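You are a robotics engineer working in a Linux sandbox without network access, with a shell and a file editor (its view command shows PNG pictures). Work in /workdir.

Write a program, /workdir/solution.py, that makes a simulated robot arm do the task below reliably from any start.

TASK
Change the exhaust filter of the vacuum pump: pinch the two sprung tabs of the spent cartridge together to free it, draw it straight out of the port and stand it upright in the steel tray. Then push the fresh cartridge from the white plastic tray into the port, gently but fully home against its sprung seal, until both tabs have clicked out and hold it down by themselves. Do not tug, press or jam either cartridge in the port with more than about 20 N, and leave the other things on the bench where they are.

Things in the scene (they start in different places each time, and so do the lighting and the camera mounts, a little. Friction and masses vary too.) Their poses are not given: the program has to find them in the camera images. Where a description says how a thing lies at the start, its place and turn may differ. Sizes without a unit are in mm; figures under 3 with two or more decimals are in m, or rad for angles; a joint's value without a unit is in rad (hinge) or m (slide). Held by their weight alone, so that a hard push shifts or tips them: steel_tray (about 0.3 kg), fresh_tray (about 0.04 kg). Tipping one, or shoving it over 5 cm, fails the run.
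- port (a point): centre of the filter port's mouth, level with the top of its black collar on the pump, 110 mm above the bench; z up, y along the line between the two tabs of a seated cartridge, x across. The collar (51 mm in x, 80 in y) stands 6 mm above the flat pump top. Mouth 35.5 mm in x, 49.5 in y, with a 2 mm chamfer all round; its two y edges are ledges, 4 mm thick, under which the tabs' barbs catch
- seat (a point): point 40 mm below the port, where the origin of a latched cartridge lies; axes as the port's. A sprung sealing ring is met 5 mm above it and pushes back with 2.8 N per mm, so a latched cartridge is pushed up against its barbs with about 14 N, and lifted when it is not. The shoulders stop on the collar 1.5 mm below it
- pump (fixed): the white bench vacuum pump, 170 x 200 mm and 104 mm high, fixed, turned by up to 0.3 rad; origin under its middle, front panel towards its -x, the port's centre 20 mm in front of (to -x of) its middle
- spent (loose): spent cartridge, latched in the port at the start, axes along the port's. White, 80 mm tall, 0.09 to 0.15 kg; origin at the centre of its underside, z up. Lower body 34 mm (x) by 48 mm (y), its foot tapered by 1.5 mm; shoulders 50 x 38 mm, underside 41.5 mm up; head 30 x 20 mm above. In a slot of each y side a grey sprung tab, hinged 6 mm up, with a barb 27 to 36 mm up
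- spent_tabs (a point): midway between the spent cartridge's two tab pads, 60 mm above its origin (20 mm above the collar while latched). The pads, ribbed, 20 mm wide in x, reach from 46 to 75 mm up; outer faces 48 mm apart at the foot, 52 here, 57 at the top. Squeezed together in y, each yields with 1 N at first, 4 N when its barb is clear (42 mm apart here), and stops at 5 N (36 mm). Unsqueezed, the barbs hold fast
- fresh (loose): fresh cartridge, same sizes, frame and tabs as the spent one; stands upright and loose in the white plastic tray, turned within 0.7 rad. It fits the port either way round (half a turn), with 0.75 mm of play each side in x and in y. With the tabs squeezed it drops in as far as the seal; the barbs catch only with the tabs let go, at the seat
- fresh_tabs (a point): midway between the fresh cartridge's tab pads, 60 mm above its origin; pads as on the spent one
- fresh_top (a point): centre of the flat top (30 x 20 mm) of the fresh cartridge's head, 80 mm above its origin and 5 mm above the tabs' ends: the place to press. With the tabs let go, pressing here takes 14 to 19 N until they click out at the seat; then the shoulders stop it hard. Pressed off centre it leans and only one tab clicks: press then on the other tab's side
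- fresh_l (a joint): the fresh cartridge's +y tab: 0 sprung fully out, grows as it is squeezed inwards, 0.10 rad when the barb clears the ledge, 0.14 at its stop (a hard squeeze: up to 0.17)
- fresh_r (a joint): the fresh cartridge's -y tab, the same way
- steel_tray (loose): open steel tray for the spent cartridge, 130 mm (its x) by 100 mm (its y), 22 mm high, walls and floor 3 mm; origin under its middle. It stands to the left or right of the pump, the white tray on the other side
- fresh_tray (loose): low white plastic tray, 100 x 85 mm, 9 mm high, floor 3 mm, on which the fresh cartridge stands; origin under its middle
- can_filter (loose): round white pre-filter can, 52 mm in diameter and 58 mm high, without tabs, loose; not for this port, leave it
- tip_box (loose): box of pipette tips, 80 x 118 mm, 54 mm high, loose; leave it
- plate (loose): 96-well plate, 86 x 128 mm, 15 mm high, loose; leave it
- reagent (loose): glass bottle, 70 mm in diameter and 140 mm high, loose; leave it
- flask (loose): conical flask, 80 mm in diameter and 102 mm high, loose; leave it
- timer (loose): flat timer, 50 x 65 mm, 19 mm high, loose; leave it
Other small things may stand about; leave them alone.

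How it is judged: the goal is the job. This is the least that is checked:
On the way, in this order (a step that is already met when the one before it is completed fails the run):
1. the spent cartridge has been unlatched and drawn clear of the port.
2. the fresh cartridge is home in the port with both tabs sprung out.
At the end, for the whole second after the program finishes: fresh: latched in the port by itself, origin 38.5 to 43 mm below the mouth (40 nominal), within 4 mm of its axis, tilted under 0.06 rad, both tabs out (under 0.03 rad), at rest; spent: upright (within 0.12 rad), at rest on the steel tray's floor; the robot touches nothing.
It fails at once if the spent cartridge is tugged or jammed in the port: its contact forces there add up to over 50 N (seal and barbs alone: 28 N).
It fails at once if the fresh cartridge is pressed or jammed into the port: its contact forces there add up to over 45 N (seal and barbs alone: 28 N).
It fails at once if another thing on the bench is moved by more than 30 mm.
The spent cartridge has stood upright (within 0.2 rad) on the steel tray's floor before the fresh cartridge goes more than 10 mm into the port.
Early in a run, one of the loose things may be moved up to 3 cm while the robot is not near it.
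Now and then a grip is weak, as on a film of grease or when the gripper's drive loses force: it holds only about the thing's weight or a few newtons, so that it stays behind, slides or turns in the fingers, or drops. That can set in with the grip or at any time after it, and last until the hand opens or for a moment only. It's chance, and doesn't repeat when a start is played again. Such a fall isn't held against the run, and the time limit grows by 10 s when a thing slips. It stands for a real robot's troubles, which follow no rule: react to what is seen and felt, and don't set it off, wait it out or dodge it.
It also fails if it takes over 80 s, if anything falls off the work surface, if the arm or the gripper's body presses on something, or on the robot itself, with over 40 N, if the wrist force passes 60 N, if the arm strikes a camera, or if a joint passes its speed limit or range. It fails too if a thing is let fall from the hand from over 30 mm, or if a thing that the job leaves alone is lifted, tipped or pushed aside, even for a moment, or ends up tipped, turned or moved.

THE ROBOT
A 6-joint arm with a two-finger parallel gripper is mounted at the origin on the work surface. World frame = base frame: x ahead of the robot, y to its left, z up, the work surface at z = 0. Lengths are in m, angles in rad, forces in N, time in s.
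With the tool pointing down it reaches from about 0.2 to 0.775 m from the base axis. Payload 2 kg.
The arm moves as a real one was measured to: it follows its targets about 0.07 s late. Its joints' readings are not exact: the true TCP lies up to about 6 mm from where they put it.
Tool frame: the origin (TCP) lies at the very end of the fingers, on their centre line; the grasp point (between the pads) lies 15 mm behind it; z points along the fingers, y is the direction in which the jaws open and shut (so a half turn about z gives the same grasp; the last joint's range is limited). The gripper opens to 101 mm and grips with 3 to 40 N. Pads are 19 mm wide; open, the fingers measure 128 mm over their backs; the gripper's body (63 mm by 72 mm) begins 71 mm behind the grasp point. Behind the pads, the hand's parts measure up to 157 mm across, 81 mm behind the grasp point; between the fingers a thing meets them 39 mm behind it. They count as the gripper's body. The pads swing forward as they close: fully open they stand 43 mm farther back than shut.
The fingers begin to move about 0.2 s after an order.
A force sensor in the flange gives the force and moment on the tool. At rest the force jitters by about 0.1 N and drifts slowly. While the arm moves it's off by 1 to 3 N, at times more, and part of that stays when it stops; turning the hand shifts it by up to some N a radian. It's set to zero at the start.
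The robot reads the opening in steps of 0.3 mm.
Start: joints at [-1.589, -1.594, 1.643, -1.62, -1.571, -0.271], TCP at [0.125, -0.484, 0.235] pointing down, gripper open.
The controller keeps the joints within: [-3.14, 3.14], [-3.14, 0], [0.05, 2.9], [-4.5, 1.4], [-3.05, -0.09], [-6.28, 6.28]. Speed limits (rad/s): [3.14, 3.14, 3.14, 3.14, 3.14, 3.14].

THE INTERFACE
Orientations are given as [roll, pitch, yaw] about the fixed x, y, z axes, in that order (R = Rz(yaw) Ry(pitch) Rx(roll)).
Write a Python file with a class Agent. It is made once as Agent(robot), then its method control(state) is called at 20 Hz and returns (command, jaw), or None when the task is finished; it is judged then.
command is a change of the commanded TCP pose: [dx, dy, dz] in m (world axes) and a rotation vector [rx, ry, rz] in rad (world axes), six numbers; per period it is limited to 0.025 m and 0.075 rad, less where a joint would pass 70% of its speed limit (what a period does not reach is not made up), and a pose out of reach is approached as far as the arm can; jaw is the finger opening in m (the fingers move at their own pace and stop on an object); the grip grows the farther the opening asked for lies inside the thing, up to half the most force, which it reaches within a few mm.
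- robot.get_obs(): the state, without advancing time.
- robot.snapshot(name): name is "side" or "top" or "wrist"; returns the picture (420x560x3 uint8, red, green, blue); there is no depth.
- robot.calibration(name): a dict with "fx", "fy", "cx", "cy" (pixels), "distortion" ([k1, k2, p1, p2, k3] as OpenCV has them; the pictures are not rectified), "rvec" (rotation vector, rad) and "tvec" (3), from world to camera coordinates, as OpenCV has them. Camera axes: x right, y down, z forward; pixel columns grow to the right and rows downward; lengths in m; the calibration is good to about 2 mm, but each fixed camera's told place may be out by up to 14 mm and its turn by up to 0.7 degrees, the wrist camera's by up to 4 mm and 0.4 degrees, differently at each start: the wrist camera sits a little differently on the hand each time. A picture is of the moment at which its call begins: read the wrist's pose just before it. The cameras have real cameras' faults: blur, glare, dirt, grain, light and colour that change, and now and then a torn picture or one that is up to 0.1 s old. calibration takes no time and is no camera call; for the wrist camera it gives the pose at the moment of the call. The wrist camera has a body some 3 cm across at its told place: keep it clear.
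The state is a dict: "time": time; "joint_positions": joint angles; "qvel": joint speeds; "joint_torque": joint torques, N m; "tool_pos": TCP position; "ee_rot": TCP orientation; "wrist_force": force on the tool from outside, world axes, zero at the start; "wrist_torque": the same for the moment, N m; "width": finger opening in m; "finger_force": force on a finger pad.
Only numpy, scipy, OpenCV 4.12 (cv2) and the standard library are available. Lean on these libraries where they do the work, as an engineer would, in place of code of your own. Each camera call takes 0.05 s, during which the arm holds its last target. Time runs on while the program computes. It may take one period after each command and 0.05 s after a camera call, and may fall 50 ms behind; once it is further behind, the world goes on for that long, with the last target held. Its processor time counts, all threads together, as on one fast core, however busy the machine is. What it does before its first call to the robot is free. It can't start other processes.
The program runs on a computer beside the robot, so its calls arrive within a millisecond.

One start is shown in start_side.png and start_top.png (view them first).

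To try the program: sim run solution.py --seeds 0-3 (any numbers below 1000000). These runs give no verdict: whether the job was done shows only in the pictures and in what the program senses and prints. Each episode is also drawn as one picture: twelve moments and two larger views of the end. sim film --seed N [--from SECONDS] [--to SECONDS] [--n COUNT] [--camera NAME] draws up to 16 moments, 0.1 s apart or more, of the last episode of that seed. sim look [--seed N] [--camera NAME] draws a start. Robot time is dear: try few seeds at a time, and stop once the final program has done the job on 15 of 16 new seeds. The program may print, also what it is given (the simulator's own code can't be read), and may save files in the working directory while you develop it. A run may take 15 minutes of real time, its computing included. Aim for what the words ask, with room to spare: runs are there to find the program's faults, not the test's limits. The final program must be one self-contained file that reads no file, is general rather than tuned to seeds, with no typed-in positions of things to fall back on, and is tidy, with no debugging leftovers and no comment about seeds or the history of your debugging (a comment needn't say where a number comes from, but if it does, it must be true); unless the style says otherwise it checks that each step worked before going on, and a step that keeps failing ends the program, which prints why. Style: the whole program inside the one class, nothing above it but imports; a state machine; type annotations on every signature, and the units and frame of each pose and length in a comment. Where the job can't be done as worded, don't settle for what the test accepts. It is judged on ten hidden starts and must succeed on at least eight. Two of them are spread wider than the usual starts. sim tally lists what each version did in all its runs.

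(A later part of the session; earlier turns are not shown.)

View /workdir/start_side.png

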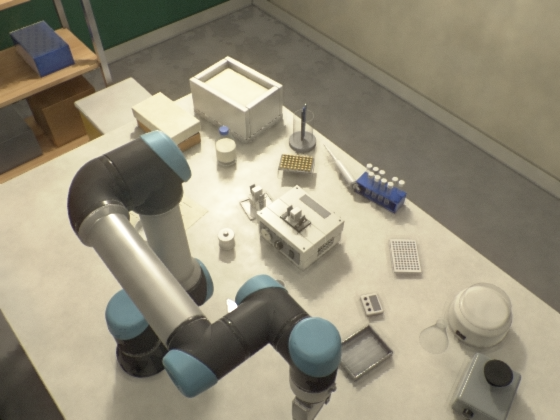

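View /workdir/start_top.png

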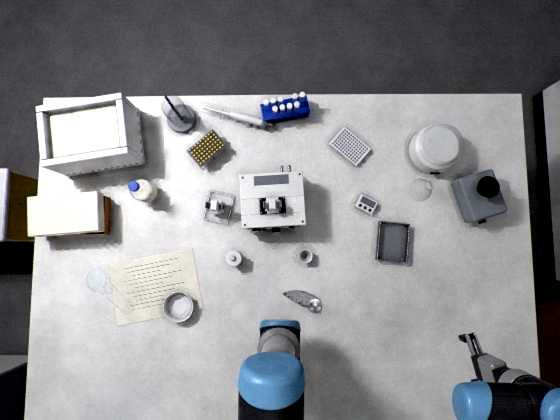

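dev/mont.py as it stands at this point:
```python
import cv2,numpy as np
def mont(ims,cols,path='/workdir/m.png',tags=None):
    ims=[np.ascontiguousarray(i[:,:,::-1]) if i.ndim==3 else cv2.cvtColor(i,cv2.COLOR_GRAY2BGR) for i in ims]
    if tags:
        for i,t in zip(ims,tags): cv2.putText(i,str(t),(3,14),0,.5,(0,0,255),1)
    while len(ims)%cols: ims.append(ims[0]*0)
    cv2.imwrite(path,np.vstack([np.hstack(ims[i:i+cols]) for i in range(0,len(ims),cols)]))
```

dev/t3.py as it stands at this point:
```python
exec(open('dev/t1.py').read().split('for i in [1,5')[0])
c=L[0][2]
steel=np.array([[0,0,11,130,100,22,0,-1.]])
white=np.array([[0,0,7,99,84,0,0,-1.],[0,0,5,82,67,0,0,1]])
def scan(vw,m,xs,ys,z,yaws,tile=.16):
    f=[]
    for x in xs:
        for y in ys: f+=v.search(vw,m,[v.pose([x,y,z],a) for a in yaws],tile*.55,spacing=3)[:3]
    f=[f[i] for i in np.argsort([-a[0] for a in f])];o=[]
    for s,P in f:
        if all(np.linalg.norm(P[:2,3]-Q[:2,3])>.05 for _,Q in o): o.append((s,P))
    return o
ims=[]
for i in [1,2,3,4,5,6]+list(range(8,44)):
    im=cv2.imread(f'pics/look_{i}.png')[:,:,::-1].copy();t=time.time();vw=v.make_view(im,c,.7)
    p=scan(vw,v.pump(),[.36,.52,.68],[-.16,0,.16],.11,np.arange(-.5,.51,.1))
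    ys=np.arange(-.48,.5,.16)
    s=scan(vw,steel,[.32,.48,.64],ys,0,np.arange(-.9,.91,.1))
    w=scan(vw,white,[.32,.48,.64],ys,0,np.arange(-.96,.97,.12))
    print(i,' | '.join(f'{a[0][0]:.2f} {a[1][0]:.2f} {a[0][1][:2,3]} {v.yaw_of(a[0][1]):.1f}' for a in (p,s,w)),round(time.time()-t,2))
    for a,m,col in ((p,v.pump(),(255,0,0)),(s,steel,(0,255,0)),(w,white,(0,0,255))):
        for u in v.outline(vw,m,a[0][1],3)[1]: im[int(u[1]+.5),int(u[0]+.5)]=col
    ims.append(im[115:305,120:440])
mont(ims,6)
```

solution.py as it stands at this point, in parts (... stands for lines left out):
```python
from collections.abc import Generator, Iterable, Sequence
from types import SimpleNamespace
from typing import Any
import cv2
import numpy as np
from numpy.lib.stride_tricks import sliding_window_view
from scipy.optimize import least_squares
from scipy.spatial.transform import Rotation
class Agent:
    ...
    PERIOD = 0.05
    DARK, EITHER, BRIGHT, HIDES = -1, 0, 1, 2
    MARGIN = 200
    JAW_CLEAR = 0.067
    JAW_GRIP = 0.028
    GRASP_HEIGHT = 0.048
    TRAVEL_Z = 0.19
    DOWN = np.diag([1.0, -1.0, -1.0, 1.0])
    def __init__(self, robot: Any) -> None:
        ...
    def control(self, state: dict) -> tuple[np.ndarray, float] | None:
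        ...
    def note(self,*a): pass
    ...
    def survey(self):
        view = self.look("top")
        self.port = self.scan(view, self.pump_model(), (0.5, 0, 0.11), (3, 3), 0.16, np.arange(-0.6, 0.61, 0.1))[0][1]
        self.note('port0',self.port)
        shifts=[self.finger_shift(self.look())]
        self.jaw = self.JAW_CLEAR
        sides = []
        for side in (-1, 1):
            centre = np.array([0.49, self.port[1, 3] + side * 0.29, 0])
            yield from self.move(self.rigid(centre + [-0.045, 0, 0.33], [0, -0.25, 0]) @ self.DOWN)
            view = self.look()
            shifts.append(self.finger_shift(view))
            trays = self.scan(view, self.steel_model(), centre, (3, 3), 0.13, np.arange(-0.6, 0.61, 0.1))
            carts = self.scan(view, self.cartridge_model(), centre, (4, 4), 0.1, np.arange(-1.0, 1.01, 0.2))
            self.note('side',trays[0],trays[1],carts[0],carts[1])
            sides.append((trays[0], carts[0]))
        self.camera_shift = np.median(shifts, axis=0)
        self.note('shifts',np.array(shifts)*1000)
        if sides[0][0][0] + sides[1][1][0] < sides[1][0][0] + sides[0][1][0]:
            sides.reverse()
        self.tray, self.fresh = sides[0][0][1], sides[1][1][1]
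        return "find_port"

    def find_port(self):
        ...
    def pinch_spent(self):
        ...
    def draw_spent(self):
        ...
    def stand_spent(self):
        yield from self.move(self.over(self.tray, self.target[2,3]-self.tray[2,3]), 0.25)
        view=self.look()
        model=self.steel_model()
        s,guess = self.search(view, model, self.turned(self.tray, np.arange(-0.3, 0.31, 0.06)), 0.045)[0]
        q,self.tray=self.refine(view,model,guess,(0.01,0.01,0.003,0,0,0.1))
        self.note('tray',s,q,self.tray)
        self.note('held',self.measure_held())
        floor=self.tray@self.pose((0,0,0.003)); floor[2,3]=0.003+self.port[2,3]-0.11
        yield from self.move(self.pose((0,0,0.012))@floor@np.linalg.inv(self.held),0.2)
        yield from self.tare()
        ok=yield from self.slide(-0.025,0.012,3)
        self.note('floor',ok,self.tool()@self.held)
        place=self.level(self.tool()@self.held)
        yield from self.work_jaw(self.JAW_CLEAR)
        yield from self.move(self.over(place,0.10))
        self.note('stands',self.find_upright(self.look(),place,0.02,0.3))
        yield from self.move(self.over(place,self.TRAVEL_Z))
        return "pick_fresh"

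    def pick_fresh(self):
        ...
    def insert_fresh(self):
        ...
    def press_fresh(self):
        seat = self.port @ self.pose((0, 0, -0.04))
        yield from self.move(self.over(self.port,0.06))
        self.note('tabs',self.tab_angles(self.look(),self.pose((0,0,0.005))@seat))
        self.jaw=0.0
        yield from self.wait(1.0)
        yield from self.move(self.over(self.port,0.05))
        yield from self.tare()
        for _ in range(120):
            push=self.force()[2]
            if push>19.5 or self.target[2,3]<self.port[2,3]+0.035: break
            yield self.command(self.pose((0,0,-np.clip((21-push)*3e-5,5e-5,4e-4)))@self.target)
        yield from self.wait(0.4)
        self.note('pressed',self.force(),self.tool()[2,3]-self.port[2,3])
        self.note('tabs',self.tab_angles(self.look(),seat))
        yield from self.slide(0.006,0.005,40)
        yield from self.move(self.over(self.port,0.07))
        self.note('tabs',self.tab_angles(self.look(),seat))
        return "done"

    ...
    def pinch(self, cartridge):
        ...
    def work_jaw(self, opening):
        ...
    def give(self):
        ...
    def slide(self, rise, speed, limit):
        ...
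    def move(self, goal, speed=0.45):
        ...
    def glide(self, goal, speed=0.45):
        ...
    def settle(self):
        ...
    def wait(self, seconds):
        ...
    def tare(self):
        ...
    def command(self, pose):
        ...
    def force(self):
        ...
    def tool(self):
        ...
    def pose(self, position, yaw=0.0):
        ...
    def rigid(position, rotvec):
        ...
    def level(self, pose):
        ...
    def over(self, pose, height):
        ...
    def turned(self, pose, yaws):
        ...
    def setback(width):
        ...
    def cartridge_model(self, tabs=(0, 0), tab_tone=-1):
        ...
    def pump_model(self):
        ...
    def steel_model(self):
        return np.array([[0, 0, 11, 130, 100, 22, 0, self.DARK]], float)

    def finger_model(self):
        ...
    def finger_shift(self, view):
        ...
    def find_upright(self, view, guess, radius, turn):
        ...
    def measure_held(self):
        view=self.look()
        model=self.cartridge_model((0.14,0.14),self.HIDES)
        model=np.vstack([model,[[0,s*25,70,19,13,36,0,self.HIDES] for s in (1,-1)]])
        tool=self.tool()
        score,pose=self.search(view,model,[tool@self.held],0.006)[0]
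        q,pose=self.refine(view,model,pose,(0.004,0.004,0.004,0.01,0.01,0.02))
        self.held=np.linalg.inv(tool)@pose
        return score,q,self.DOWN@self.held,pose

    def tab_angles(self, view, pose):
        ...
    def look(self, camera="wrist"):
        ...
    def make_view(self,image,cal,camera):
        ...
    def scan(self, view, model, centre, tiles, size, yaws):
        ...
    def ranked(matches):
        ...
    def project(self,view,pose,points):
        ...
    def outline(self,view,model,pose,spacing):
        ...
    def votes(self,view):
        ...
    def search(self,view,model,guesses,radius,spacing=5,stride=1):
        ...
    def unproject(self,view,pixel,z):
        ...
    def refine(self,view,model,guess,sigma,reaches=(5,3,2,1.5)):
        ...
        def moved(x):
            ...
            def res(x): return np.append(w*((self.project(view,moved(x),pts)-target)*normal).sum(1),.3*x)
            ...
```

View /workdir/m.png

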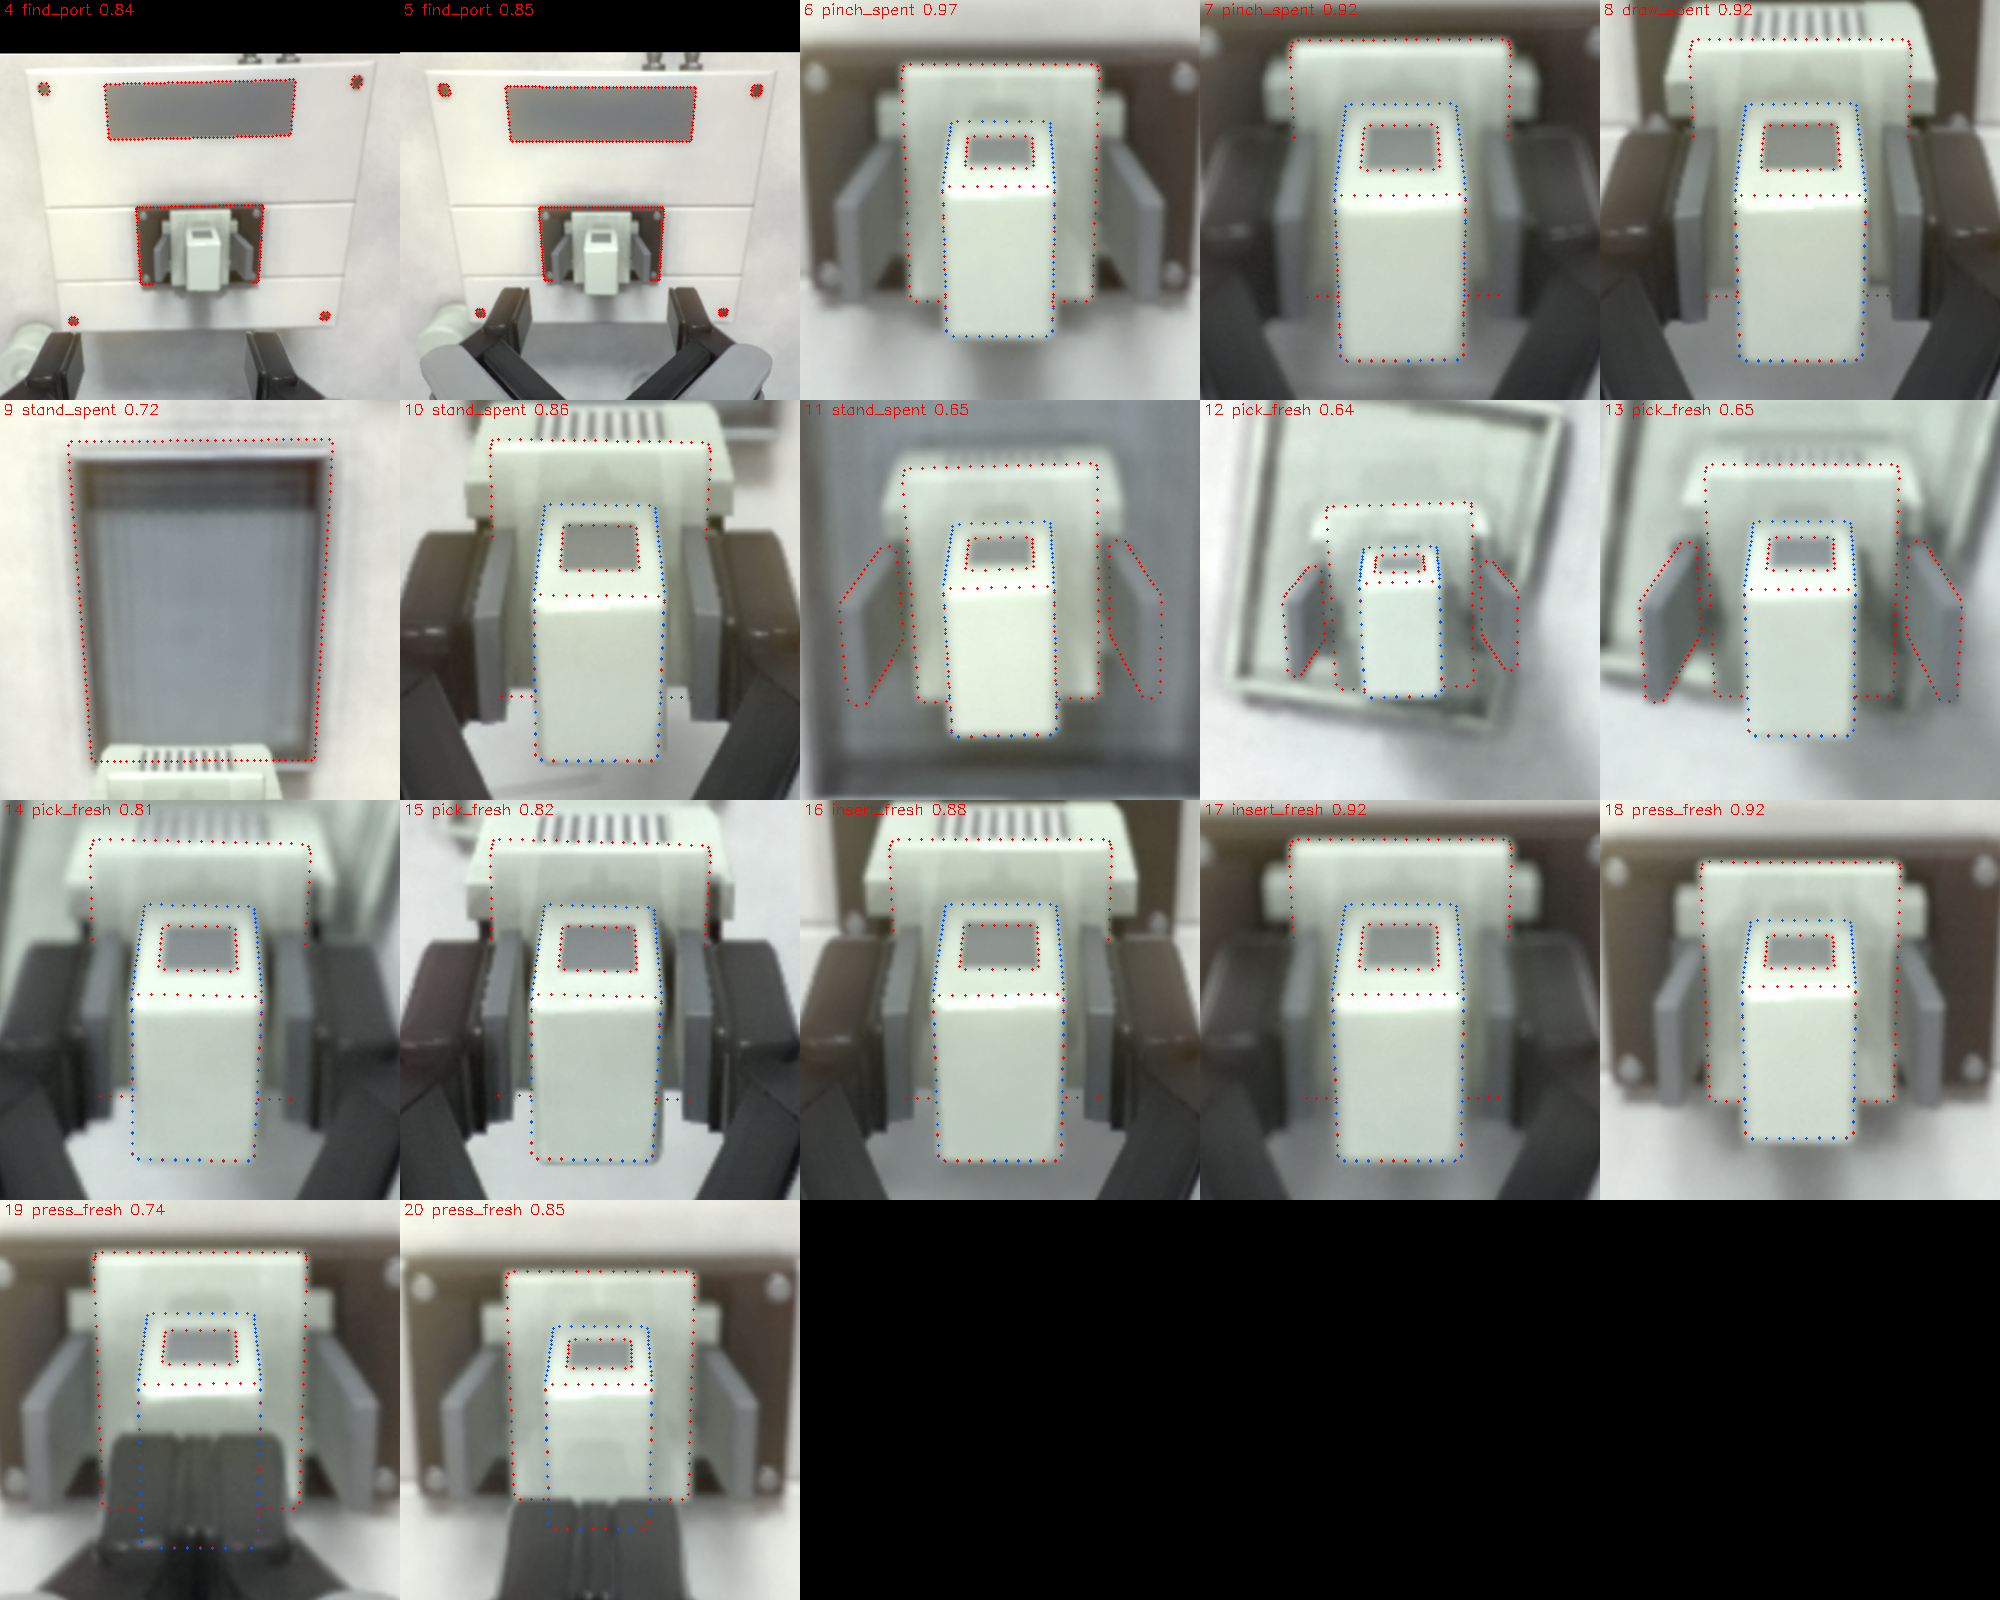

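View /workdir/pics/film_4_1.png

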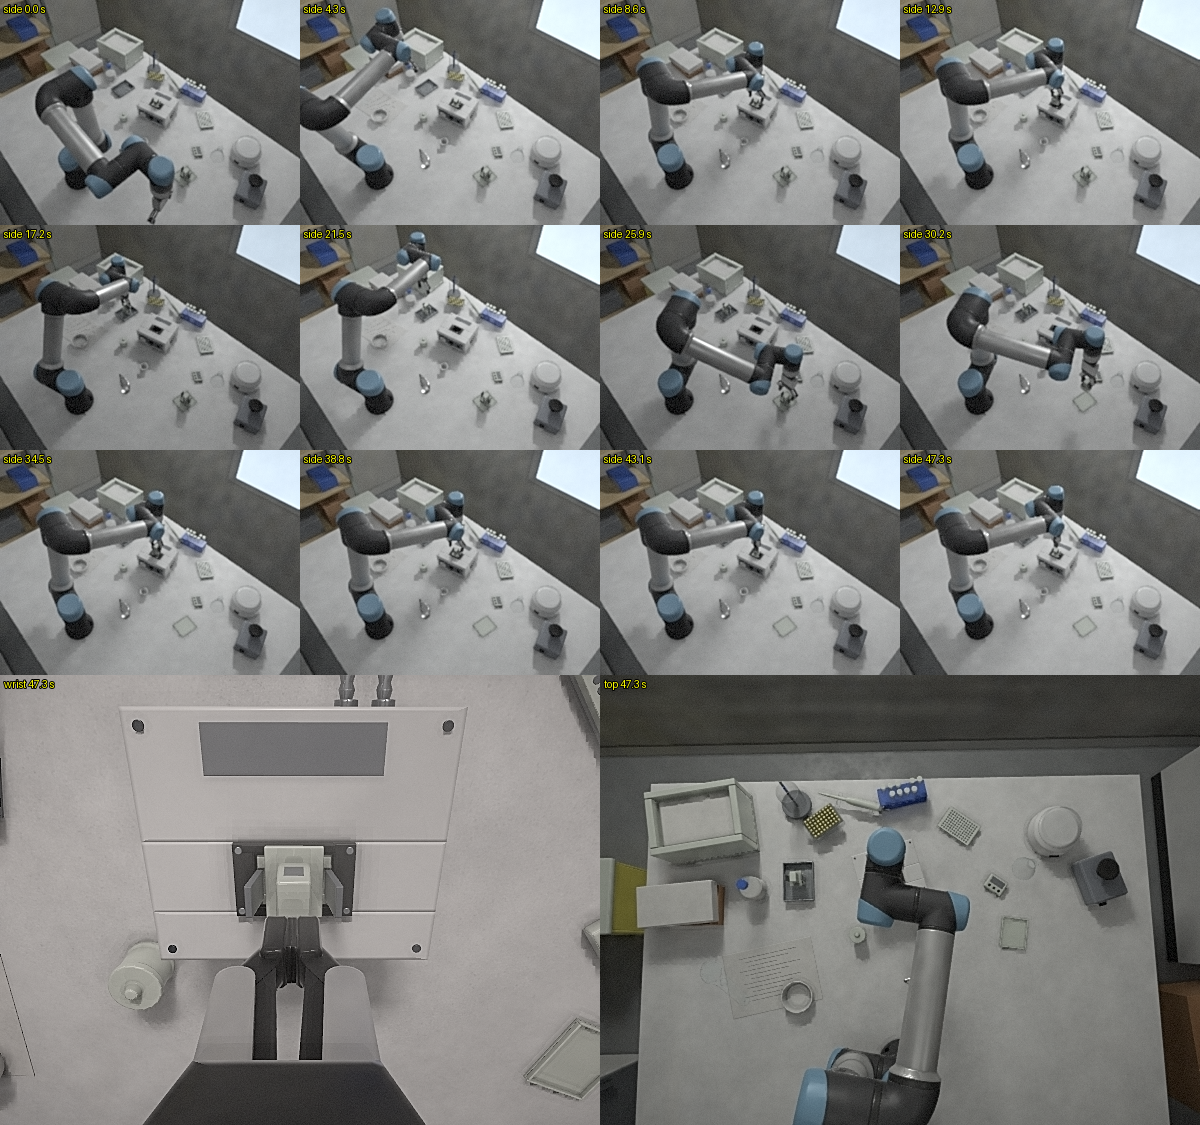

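```bash
cd /workdir; python3 -c "
exec(open('dev/rd.py').read());L=load(logs()[-1])
o=[]
for i in (7,16,15):
  v=view(L,i);m,(q,P)=[(m,r) for k,m,r in L['fits'] if k==i][-1];m=m.copy();m[3,7]=0
  o.append(draw(v,m,P,700,85))
for i in (2,3): o.append(cv2.resize(np.clip(L['views'][i][3]*1.6,0,255).astype('uint8'),(700,525)));o[-1]=np.pad(o[-1],((0,175),(0,0),(0,0)))
mont(o,3)"; for s in 2 3 4 5 6 7 8 9 10 11 12 13 14 15 16 17 18 19 20 21 22 23 24 25; do sim look --seed $s --camera wrist >/dev/null; done;  python3 -c "
import sys;sys.path.insert(0,'dev');from mont import *
mont([cv2.resize(cv2.imread(f'pics/look_{i}.png')[:,:,::-1],None,fx=.5,fy=.5) for i in range(44,68)],6,'m2.png',tags=range(2,26))"
```

View /workdir/m.png

View /workdir/m2.png

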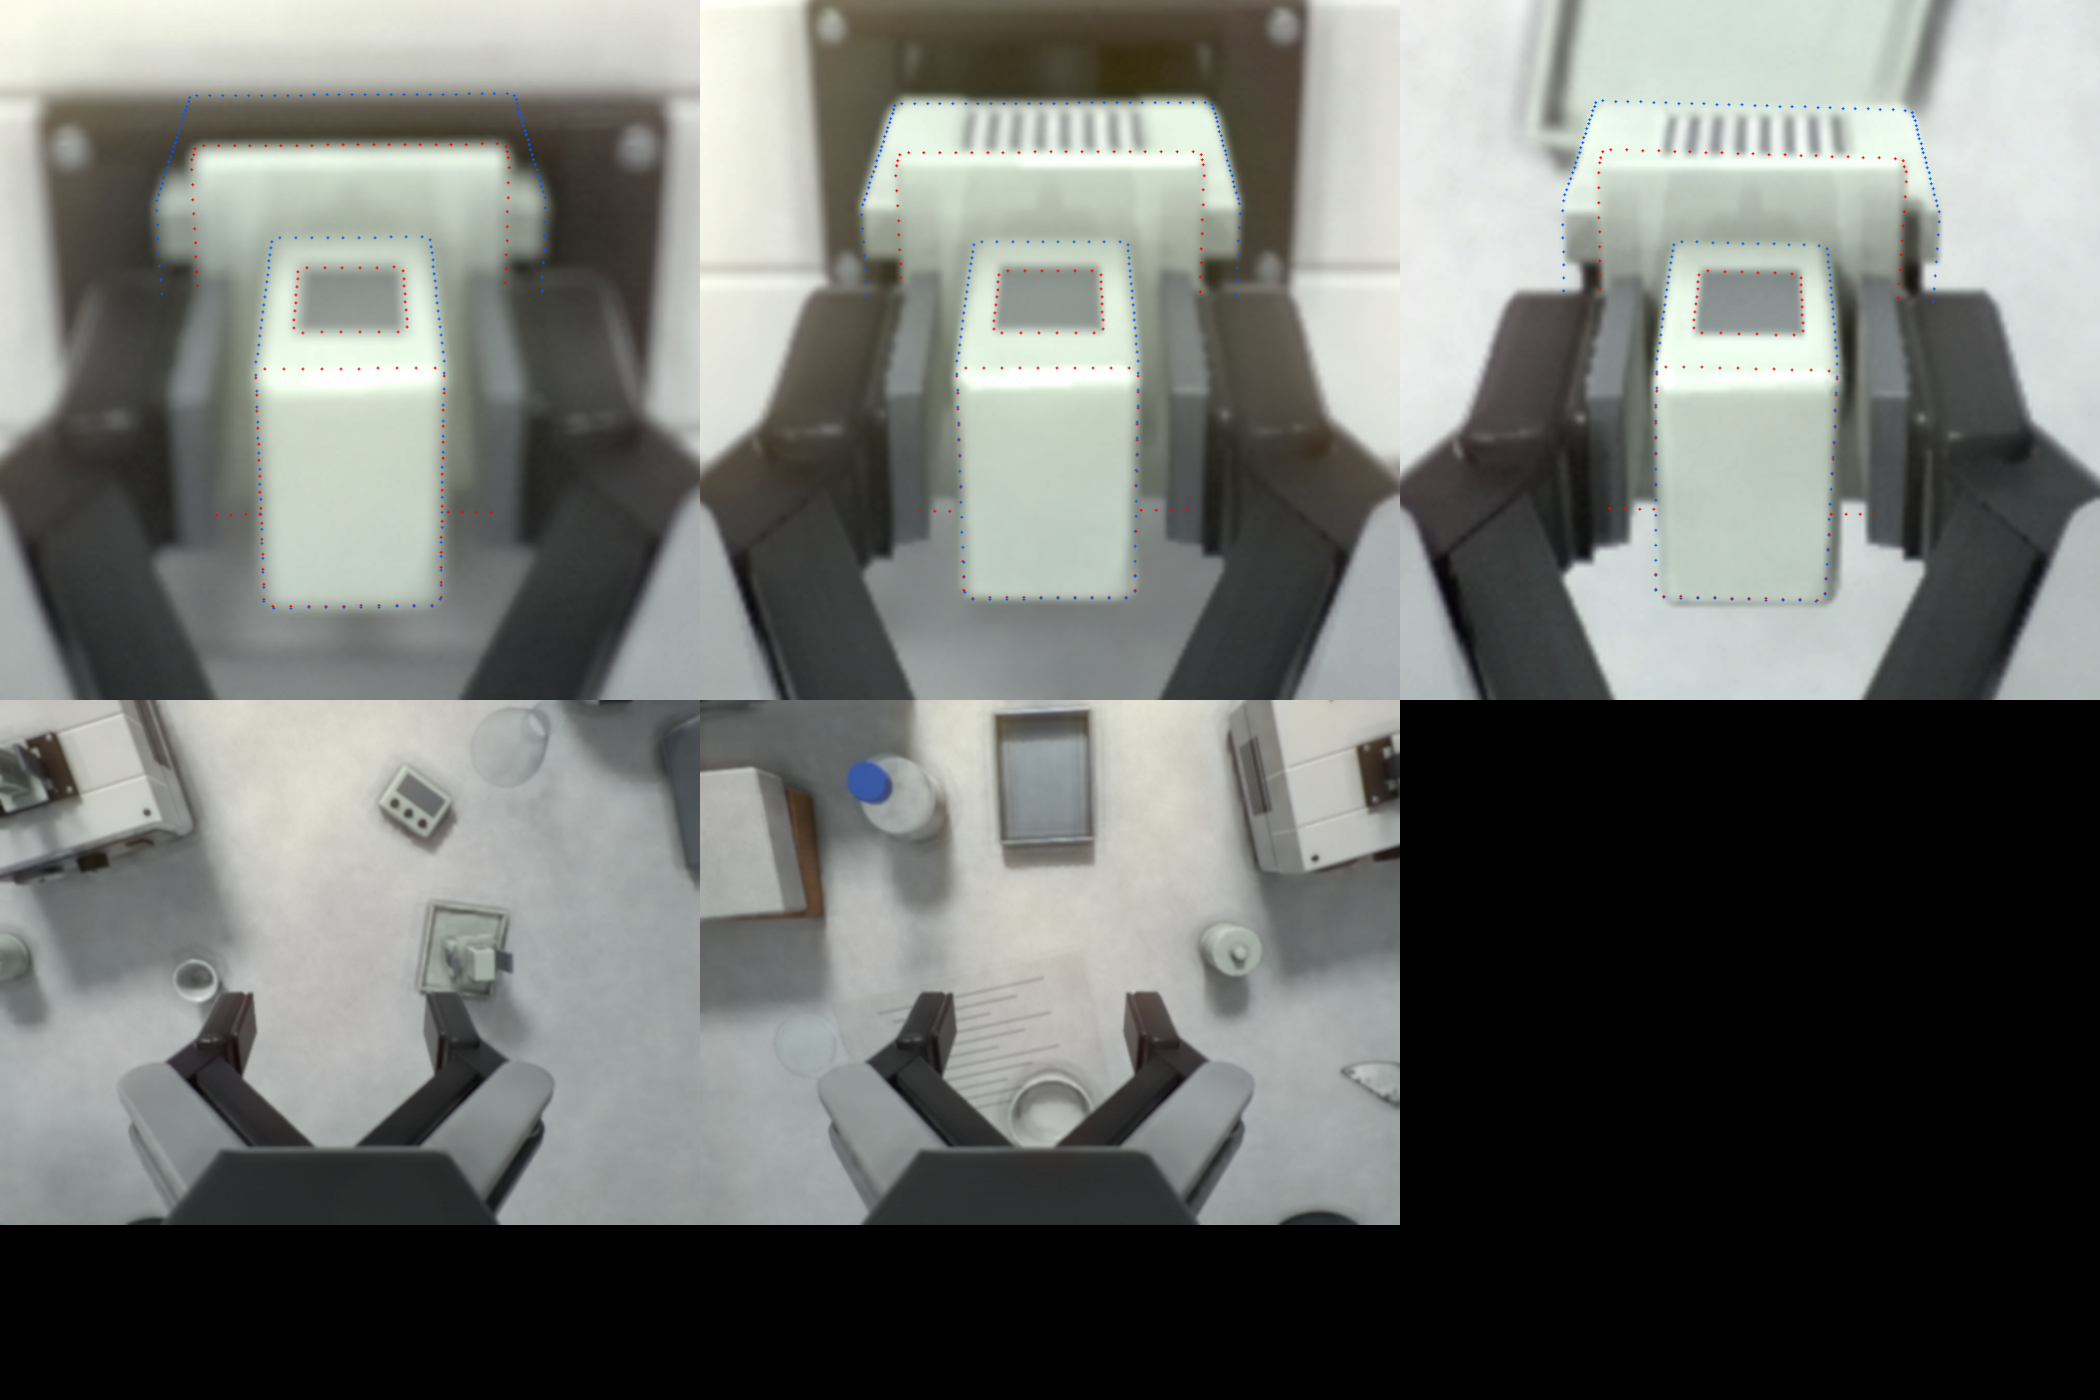

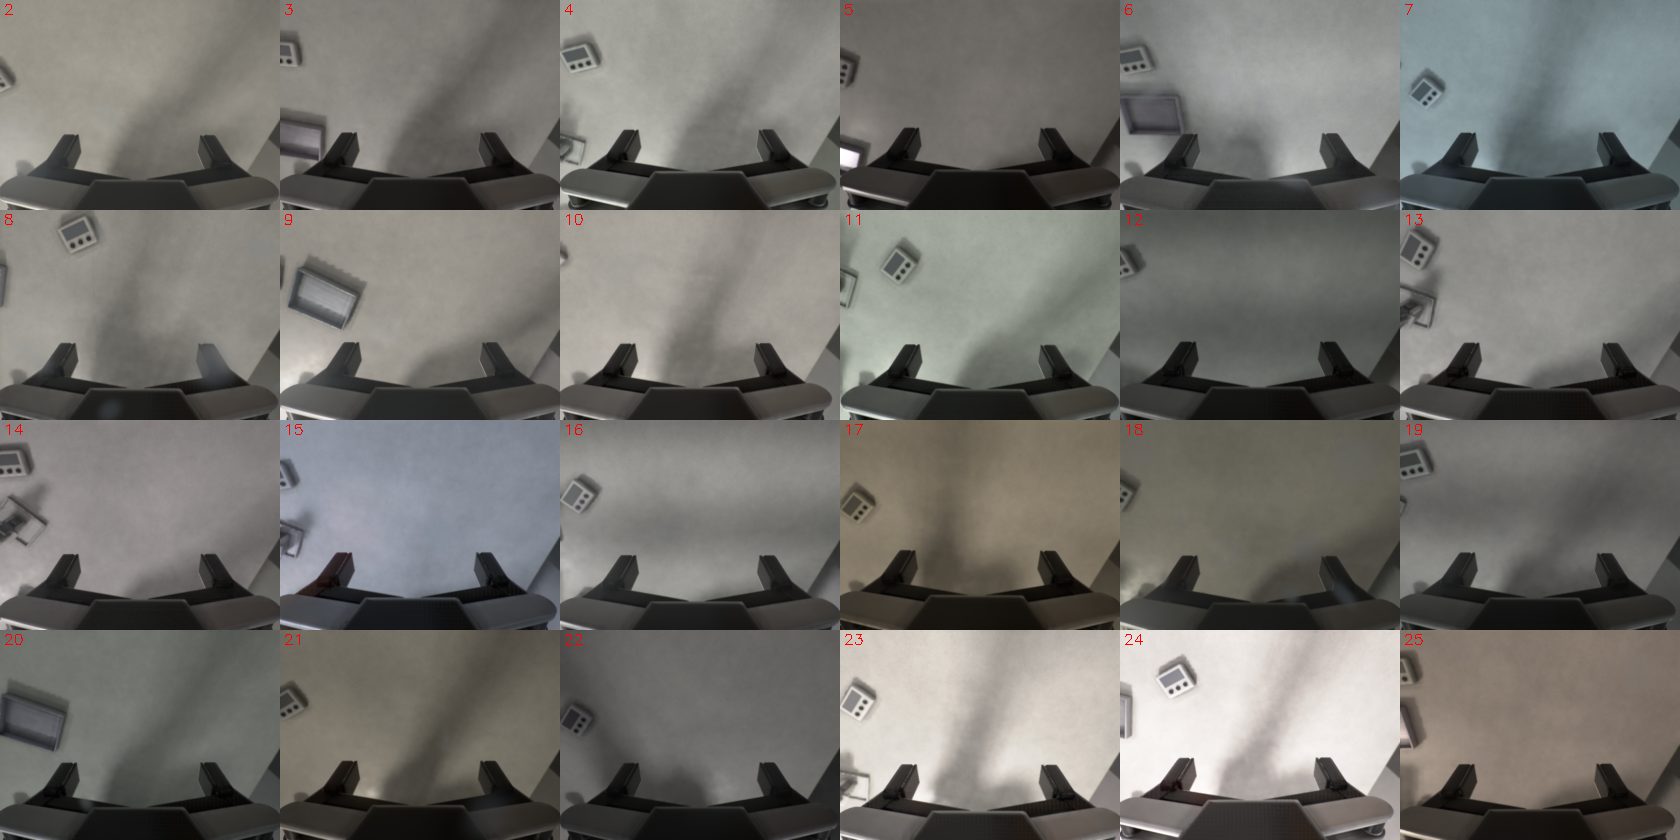

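```bash
cd /workdir; python3 - <<'E'
s=open('solution.py').read()
s=s.replace("        self.jaw = self.JAW_CLEAR\n        sides","        sides").replace('        return "find_port"','        self.jaw = self.JAW_CLEAR\n        return "find_port"')
s=s.replace("[-0.045, 0, 0.33]","[-0.045, 0, 0.39]")
s=s.replace("self.pose((0,0,-np.clip((21-push)*3e-5,5e-5,4e-4)))","self.pose(self.give()+(0,0,-np.clip((21-push)*4e-5,8e-5,4e-4)))")
s=s.replace("return np.array([[0, 0, 11, 130, 100, 22, 0, self.DARK]], float)","return np.array([[0, 0, 11, 130, 100, 22, 0, self.DARK],[0,0,22,124,94,0,0,self.DARK]], float)")
s=s.replace("self.refine(view,model,guess,(0.01,0.01,0.003,0,0,0.1))","self.refine(view,model,guess,(0.01,0.01,0,0,0,0.1))")
s=s.replace("""        tool=self.tool()
        score,pose=self.search(view,model,[tool@self.held]""","""        tool=self.tool()
        model[3]=[0,0,22.25,34,48,38.5,0,self.EITHER]; model[2,7]=self.BRIGHT
        score,pose=self.search(view,model,[tool@self.held]""")
open('solution.py','w').write(s)
E
sim run dev/logged.py --seeds 2,5,12,24
```

```text
seed 2: ran (44.87 s, 1.72 s of it while the program computed)
  peaks (forces smoothed over 0.04 s; joint_speed as a share of its limit): {'wrist_N': 21.11, 'joint_speed': 0.4}
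  printed:
    log /workdir/data/r2140154.pkl
    0.0 port0 [567.0 -5.0 110.0 | 0.000 0.000 -0.248]
    2.3 side 0.49 [593.9 -242.0 0.0 | 0.000 0.000 -0.192] 0.35 [591.1 -233.0 0.0 | 0.000 0.000 -0.206] 0.19 [427.2 -376.2 0.0 | 0.000 0.000 -0.834] 0.17 [562.9 -217.4 0.0 | 0.000 0.000 -0.200]
    5.0 side 0.27 [525.3 362.6 0.0 | 0.000 0.000 0.034] 0.26 [552.5 363.4 0.0 | 0.000 0.000 0.032] 0.22 [548.3 369.6 0.0 | 0.000 0.000 -0.062] 0.15 [293.8 446.8 0.0 | 0.000 0.000 0.089]
    5.0 shifts (-4.11 -0.61 -2.20 -4.70 -0.81 -1.84 -4.69 -0.78 -1.84)
    5.0 state find_port
    7.1 port 0.89 [554.4 -8.5 103.7 | -0.012 0.012 -0.229]
    8.0 port 0.95 [554.5 -8.2 103.9 | -0.006 0.016 -0.229]
    8.0 state pinch_spent
    8.0 tabs 0.0200 0.26 0.0000 0.33 0.73 [552.2 -8.3 65.7 | -0.019 0.049 -0.237]
    11.1 held 0.31 0.64 [-0.7 -0.2 -40.2 | -0.004 0.042 -0.006] [553.7 -8.1 72.2 | -0.004 0.042 -0.235] 0.0345 31.64
    11.1 state draw_spent
    13.3 held 0.37 0.74 [0.0 -0.6 -41.0 | -0.005 0.026 -0.001] [554.3 -8.7 121.4 | -0.005 0.026 -0.230] 0.0345 31.63
    13.3 state stand_spent
    15.2 tray 0.30 0.36 [618.6 -244.6 0.0 | 0.000 0.000 -0.195]
    15.2 held 0.27 0.68 [-1.4 -0.3 -41.0 | -0.004 0.045 -0.007] [592.4 -241.9 121.3 | -0.003 0.046 -0.200]
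    17.8 floor False [618.7 -244.7 -0.4 | -0.000 -0.000 -0.195]
    19.9 score 0.33
    19.9 stands 0.63 [618.5 -245.0 -1.4 | 0.000 0.000 -0.227]
    20.9 state pick_fresh
    23.2 score 0.28
    23.2 fresh 0.56 [555.2 366.1 -1.1 | 0.000 0.000 -0.092]
    24.3 score 0.28
    24.3 fresh 0.53 [555.0 366.0 -3.8 | 0.000 0.000 -0.089]
    27.2 held 0.30 0.61 [-0.1 -0.3 -44.3 | -0.007 0.026 0.004] [554.7 365.7 0.3 | -0.007 0.026 -0.085] 0.0345 19.88
    28.6 held 0.38 0.70 [-2.3 -0.6 -48.6 | -0.019 0.020 -0.021] [552.5 365.6 118.7 | -0.019 0.020 -0.110]
    28.6 state insert_fresh
    31.4 held 0.42 0.75 [0.1 -0.2 -44.1 | -0.005 0.023 -0.004] [554.5 -8.4 122.7 | -0.005 0.023 -0.233]
    35.1 depth False 0.0357
    35.3 held 0.30 0.66 [-1.1 0.1 -43.0 | -0.002 0.049 -0.002] [553.3 -7.6 70.1 | -0.002 0.048 -0.231]
    36.9 state press_fresh
    37.7 tabs 0.0400 0.27 0.0200 0.37 0.69 [553.4 -9.0 72.0 | -0.032 0.021 -0.236]
    41.5 pressed (-3.33 -0.42 20.50) 0.0403
    41.5 tabs 0.0200 0.25 0.0200 0.32 0.62 [554.0 -8.7 71.4 | -0.016 0.073 -0.224]
    43.4 tabs 0.0200 0.26 -0.0100 0.34 0.66 [554.8 -8.6 67.0 | -0.016 0.015 -0.233]
    43.4 state done
seed 5: ran (46.51 s, 1.51 s of it while the program computed)
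  peaks (forces smoothed over 0.04 s; joint_speed as a share of its limit): {'wrist_N': 12.01, 'joint_speed': 0.4}
  printed:
    log /workdir/data/r2140152.pkl
    0.0 port0 [608.5 20.4 110.0 | 0.000 0.000 -0.140]
    2.3 side 0.38 [442.5 -152.0 0.0 | 0.000 0.000 -0.178] 0.33 [569.9 -126.3 0.0 | 0.000 0.000 -0.122] 0.19 [429.9 -400.6 0.0 | 0.000 0.000 -0.391] 0.19 [421.2 -144.8 0.0 | 0.000 0.000 -0.120]
    5.0 side 0.34 [500.4 270.0 0.0 | 0.000 0.000 0.452] 0.19 [527.1 396.2 0.0 | 0.000 0.000 0.430] 0.20 [307.0 471.3 0.0 | 0.000 0.000 -0.081] 0.19 [520.0 293.0 0.0 | 0.000 0.000 0.372]
    5.0 shifts (0.77 -0.56 0.71 0.70 -0.40 0.26 0.77 -0.48 0.48)
    5.0 state find_port
    7.1 port 1.00 [608.5 19.9 104.0 | -0.004 0.017 -0.113]
    8.0 port 0.97 [608.4 20.0 104.0 | -0.003 0.017 -0.113]
    8.0 state pinch_spent
    8.0 tabs 0.0300 0.32 0.0100 0.44 0.76 [608.3 19.9 68.3 | -0.008 0.034 -0.116]
    11.1 held 0.41 0.72 [-0.0 -0.7 -39.0 | -0.017 0.032 0.003] [608.2 19.4 73.0 | -0.017 0.033 -0.111] 0.0364 18.84
    11.1 state draw_spent
    13.4 held 0.43 0.77 [-0.1 -0.8 -41.3 | -0.021 0.016 -0.010] [608.2 19.3 120.7 | -0.021 0.017 -0.124] 0.0364 18.84
    13.4 state stand_spent
    15.2 tray 0.36 0.47 [436.7 -141.3 0.0 | 0.000 0.000 -0.134]
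    15.2 held 0.39 0.76 [-1.6 -0.5 -40.6 | -0.016 0.040 -0.009] [440.8 -152.2 121.4 | -0.016 0.040 -0.187]
    17.9 floor False [437.3 -141.5 -0.7 | -0.000 -0.002 -0.134]
    19.9 score 0.21
    19.9 stands 0.26 [439.3 -131.8 -4.3 | 0.000 0.000 -0.195]
    20.9 state pick_fresh
    23.2 score 0.0629
    23.2 fresh 0.16 [335.5 503.2 -4.3 | 0.000 0.000 0.243]
    24.3 score 0.0533
    24.3 fresh 0.14 [329.7 493.7 -11.8 | 0.000 0.000 0.211]
    27.2 held 0.12 0.37 [-0.1 -4.4 -41.7 | -0.005 0.086 0.003] [330.5 489.5 -3.8 | -0.005 0.086 0.214] 0.0281 0.0000
    28.6 held 0.12 0.35 [-6.6 -1.9 -42.6 | 0.028 0.120 -0.001] [323.6 490.5 126.1 | 0.028 0.120 0.210]
    28.6 state insert_fresh
    32.4 held 0.13 0.34 [0.1 -2.9 -38.4 | 0.011 0.135 0.003] [608.2 17.1 128.6 | 0.011 0.135 -0.110]
    36.3 depth True 0.0392
    36.6 held 0.11 0.44 [-5.9 -3.9 -44.1 | 0.005 0.079 -0.003] [602.5 19.6 58.9 | 0.005 0.078 -0.116]
    38.2 state press_fresh
    39.0 tabs 0.0000 0.13 0.0900 0.0746 0.32 [609.8 23.4 71.5 | -0.007 0.008 -0.086]
    43.0 pressed (-0.63 0.25 -0.16) 0.0348
    43.0 tabs 0.1000 0.17 0.0800 0.15 0.35 [610.2 24.5 65.6 | 0.066 -0.030 -0.102]
    45.0 tabs 0.0200 0.14 0.0900 0.13 0.46 [611.6 21.7 75.7 | -0.041 -0.011 -0.114]
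    45.0 state done
seed 12: ran (46.23 s, 1.48 s of it while the program computed)
  peaks (forces smoothed over 0.04 s; joint_speed as a share of its limit): {'wrist_N': 20.24, 'joint_speed': 0.4}
  printed:
    log /workdir/data/r2140153.pkl
    0.0 port0 [555.7 42.2 110.0 | 0.000 0.000 -0.199]
    2.3 side 0.34 [554.2 -391.9 0.0 | 0.000 0.000 0.292] 0.31 [520.2 -113.5 0.0 | 0.000 0.000 -0.188] 0.44 [556.7 -392.2 0.0 | 0.000 0.000 0.411] 0.28 [416.2 -425.4 0.0 | 0.000 0.000 -1.018]
    5.0 side 0.26 [461.1 375.2 0.0 | 0.000 0.000 0.155] 0.24 [612.4 404.5 0.0 | 0.000 0.000 0.341] 0.21 [400.9 160.3 0.0 | 0.000 0.000 -1.136] 0.21 [517.2 397.9 0.0 | 0.000 0.000 0.108]
    5.0 shifts (-0.00 -1.70 -4.12 -0.04 -1.66 -4.35 -0.01 -1.66 -4.32)
    5.0 state find_port
    7.0 port 0.98 [553.4 30.3 103.5 | -0.006 0.018 -0.176]
    8.0 port 0.93 [553.2 30.2 103.2 | 0.001 0.031 -0.176]
    8.0 state pinch_spent
    8.0 tabs 0.0100 0.32 0.0000 0.46 0.81 [552.3 30.4 65.5 | -0.006 0.035 -0.184]
    11.1 held 0.44 0.71 [0.0 0.8 -38.8 | 0.008 0.032 -0.001] [553.3 30.9 72.3 | 0.008 0.032 -0.178] 0.0367 19.25
    11.1 state draw_spent
    13.2 held 0.46 0.78 [-0.5 1.2 -41.4 | 0.012 0.020 -0.020] [552.9 31.5 119.7 | 0.012 0.021 -0.196] 0.0367 19.26
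    13.2 state stand_spent
    15.8 tray 0.42 0.50 [501.4 384.3 0.0 | 0.000 0.000 0.049]
    15.8 held 0.48 0.86 [-1.1 1.2 -42.6 | 0.012 0.019 -0.029] [459.8 376.2 118.5 | 0.012 0.019 0.126]
    18.8 floor False [501.7 384.3 -4.0 | 0.000 -0.001 0.049]
    20.8 score 0.30
    20.8 stands 0.58 [502.2 384.8 -2.3 | 0.000 0.000 0.076]
    21.8 state pick_fresh
    24.6 score 0.35
    24.6 fresh 0.65 [555.6 -395.2 -2.4 | 0.000 0.000 0.426]
    25.6 score 0.35
    25.6 fresh 0.65 [555.5 -395.7 -2.8 | 0.000 0.000 0.431]
    28.4 held 0.46 0.80 [-1.3 1.0 -47.2 | 0.007 0.024 -0.025] [553.8 -395.2 -1.7 | 0.007 0.024 0.406] 0.0345 19.77
    29.9 held 0.43 0.80 [-2.1 1.3 -46.8 | 0.007 0.038 -0.047] [553.0 -395.3 119.8 | 0.008 0.038 0.384]
    29.9 state insert_fresh
    32.9 held 0.46 0.73 [-0.6 0.9 -47.1 | 0.004 0.015 -0.031] [552.7 31.2 119.0 | 0.004 0.015 -0.208]
    36.6 depth False 0.0371
    36.9 held 0.42 0.71 [-1.7 0.7 -44.5 | 0.003 0.050 -0.010] [552.3 30.1 69.4 | 0.003 0.049 -0.187]
    38.4 state press_fresh
    39.1 tabs 0.0800 0.30 0.0700 0.47 0.82 [553.4 30.5 68.7 | -0.000 0.014 -0.190]
    42.7 pressed (-3.68 1.53 20.11) 0.0411
    42.7 tabs 0.0200 0.31 0.0100 0.40 0.60 [552.6 30.7 65.4 | -0.001 0.043 -0.184]
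    44.7 tabs 0.0200 0.31 0.0200 0.42 0.71 [553.1 30.5 67.6 | -0.004 0.032 -0.188]
    44.7 state done
seed 24: ran (45.59 s, 1.69 s of it while the program computed)
  peaks (forces smoothed over 0.04 s; joint_speed as a share of its limit): {'wrist_N': 20.72, 'joint_speed': 0.4}
  printed:
    log /workdir/data/r2140152.pkl
    0.0 port0 [548.4 10.8 110.0 | 0.000 0.000 0.010]
    2.3 side 0.57 [456.2 -384.4 0.0 | 0.000 0.000 -0.028] 0.31 [564.1 -151.3 0.0 | 0.000 0.000 0.020] 0.18 [483.2 -401.1 0.0 | 0.000 0.000 -0.037] 0.15 [326.2 -447.0 0.0 | 0.000 0.000 -0.893]
    5.0 side 0.22 [538.4 243.1 0.0 | 0.000 0.000 0.237] 0.22 [538.7 242.8 0.0 | 0.000 0.000 0.253] 0.25 [546.8 242.7 0.0 | 0.000 0.000 0.359] 0.16 [590.0 414.2 0.0 | 0.000 0.000 0.292]
    5.0 shifts (1.17 -4.44 -0.14 0.96 -4.24 0.52 1.12 -4.36 0.10)
    5.0 state find_port
    7.0 port 1.00 [561.5 -5.7 104.2 | 0.002 0.016 0.023]
    7.9 port 0.98 [561.0 -6.1 104.1 | 0.004 0.015 0.024]
    7.9 state pinch_spent
    7.9 tabs 0.0300 0.21 0.0100 0.33 0.62 [559.6 -6.0 68.8 | -0.002 0.054 0.019]
    11.0 held 0.34 0.65 [-0.8 0.7 -38.5 | 0.012 0.051 0.006] [560.2 -5.5 74.0 | 0.012 0.051 0.030] 0.0345 20.09
    11.0 state draw_spent
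    13.2 held 0.36 0.73 [-0.2 0.6 -42.1 | 0.010 0.019 0.009] [560.8 -5.5 120.4 | 0.011 0.019 0.033] 0.0345 20.09
    13.2 state stand_spent
    16.1 tray 0.33 0.41 [451.2 -395.7 0.0 | 0.000 0.000 -0.030]
    16.1 held 0.34 0.67 [-2.4 0.6 -46.0 | -0.001 0.021 -0.026] [453.7 -383.7 116.5 | -0.001 0.021 -0.054]
    19.3 floor False [451.4 -396.0 -5.2 | -0.001 -0.001 -0.030]
    21.4 score 0.32
    21.4 stands 0.59 [454.0 -395.3 0.4 | 0.000 0.000 -0.014]
    22.4 state pick_fresh
    24.9 score 0.30
    24.9 fresh 0.62 [543.0 235.4 -7.6 | 0.000 0.000 0.348]
    25.9 score 0.25
    25.9 fresh 0.47 [543.6 235.4 -4.8 | 0.000 0.000 0.354]
    28.7 held 0.36 0.71 [-0.5 -0.0 -44.3 | -0.004 0.028 0.011] [543.0 235.2 -0.7 | -0.004 0.028 0.365] 0.0345 20.02
    30.2 held 0.37 0.69 [-1.0 0.6 -44.6 | 0.000 0.030 -0.014] [542.3 235.6 122.8 | 0.000 0.030 0.340]
    30.2 state insert_fresh
    32.1 held 0.43 0.67 [0.5 0.4 -43.8 | 0.003 0.017 0.004] [561.4 -5.7 123.1 | 0.003 0.017 0.028]
    35.9 depth False 0.0371
    36.1 held 0.34 0.67 [0.2 0.3 -40.7 | 0.004 0.042 0.011] [560.7 -6.2 70.8 | 0.004 0.042 0.035]
    37.7 state press_fresh
    38.4 tabs 0.14 0.25 0.0600 0.34 0.70 [560.4 -5.7 73.9 | 0.006 0.043 0.029]
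    42.2 pressed (-3.83 0.27 19.91) 0.0403
    42.2 tabs 0.0000 0.22 0.0100 0.37 0.60 [559.9 -5.9 66.5 | 0.001 0.046 0.020]
    44.1 tabs 0.0500 0.21 0.0200 0.38 0.70 [560.7 -5.7 69.4 | 0.001 0.032 0.020]
    44.1 state done
seed 2 drawn, picture: /workdir/pics/film_8_2.png
seed 5 drawn, picture: /workdir/pics/film_8_5.png
seed 12 drawn, picture: /workdir/pics/film_8_12.png
seed 24 drawn, picture: /workdir/pics/film_8_24.png
4 run
```

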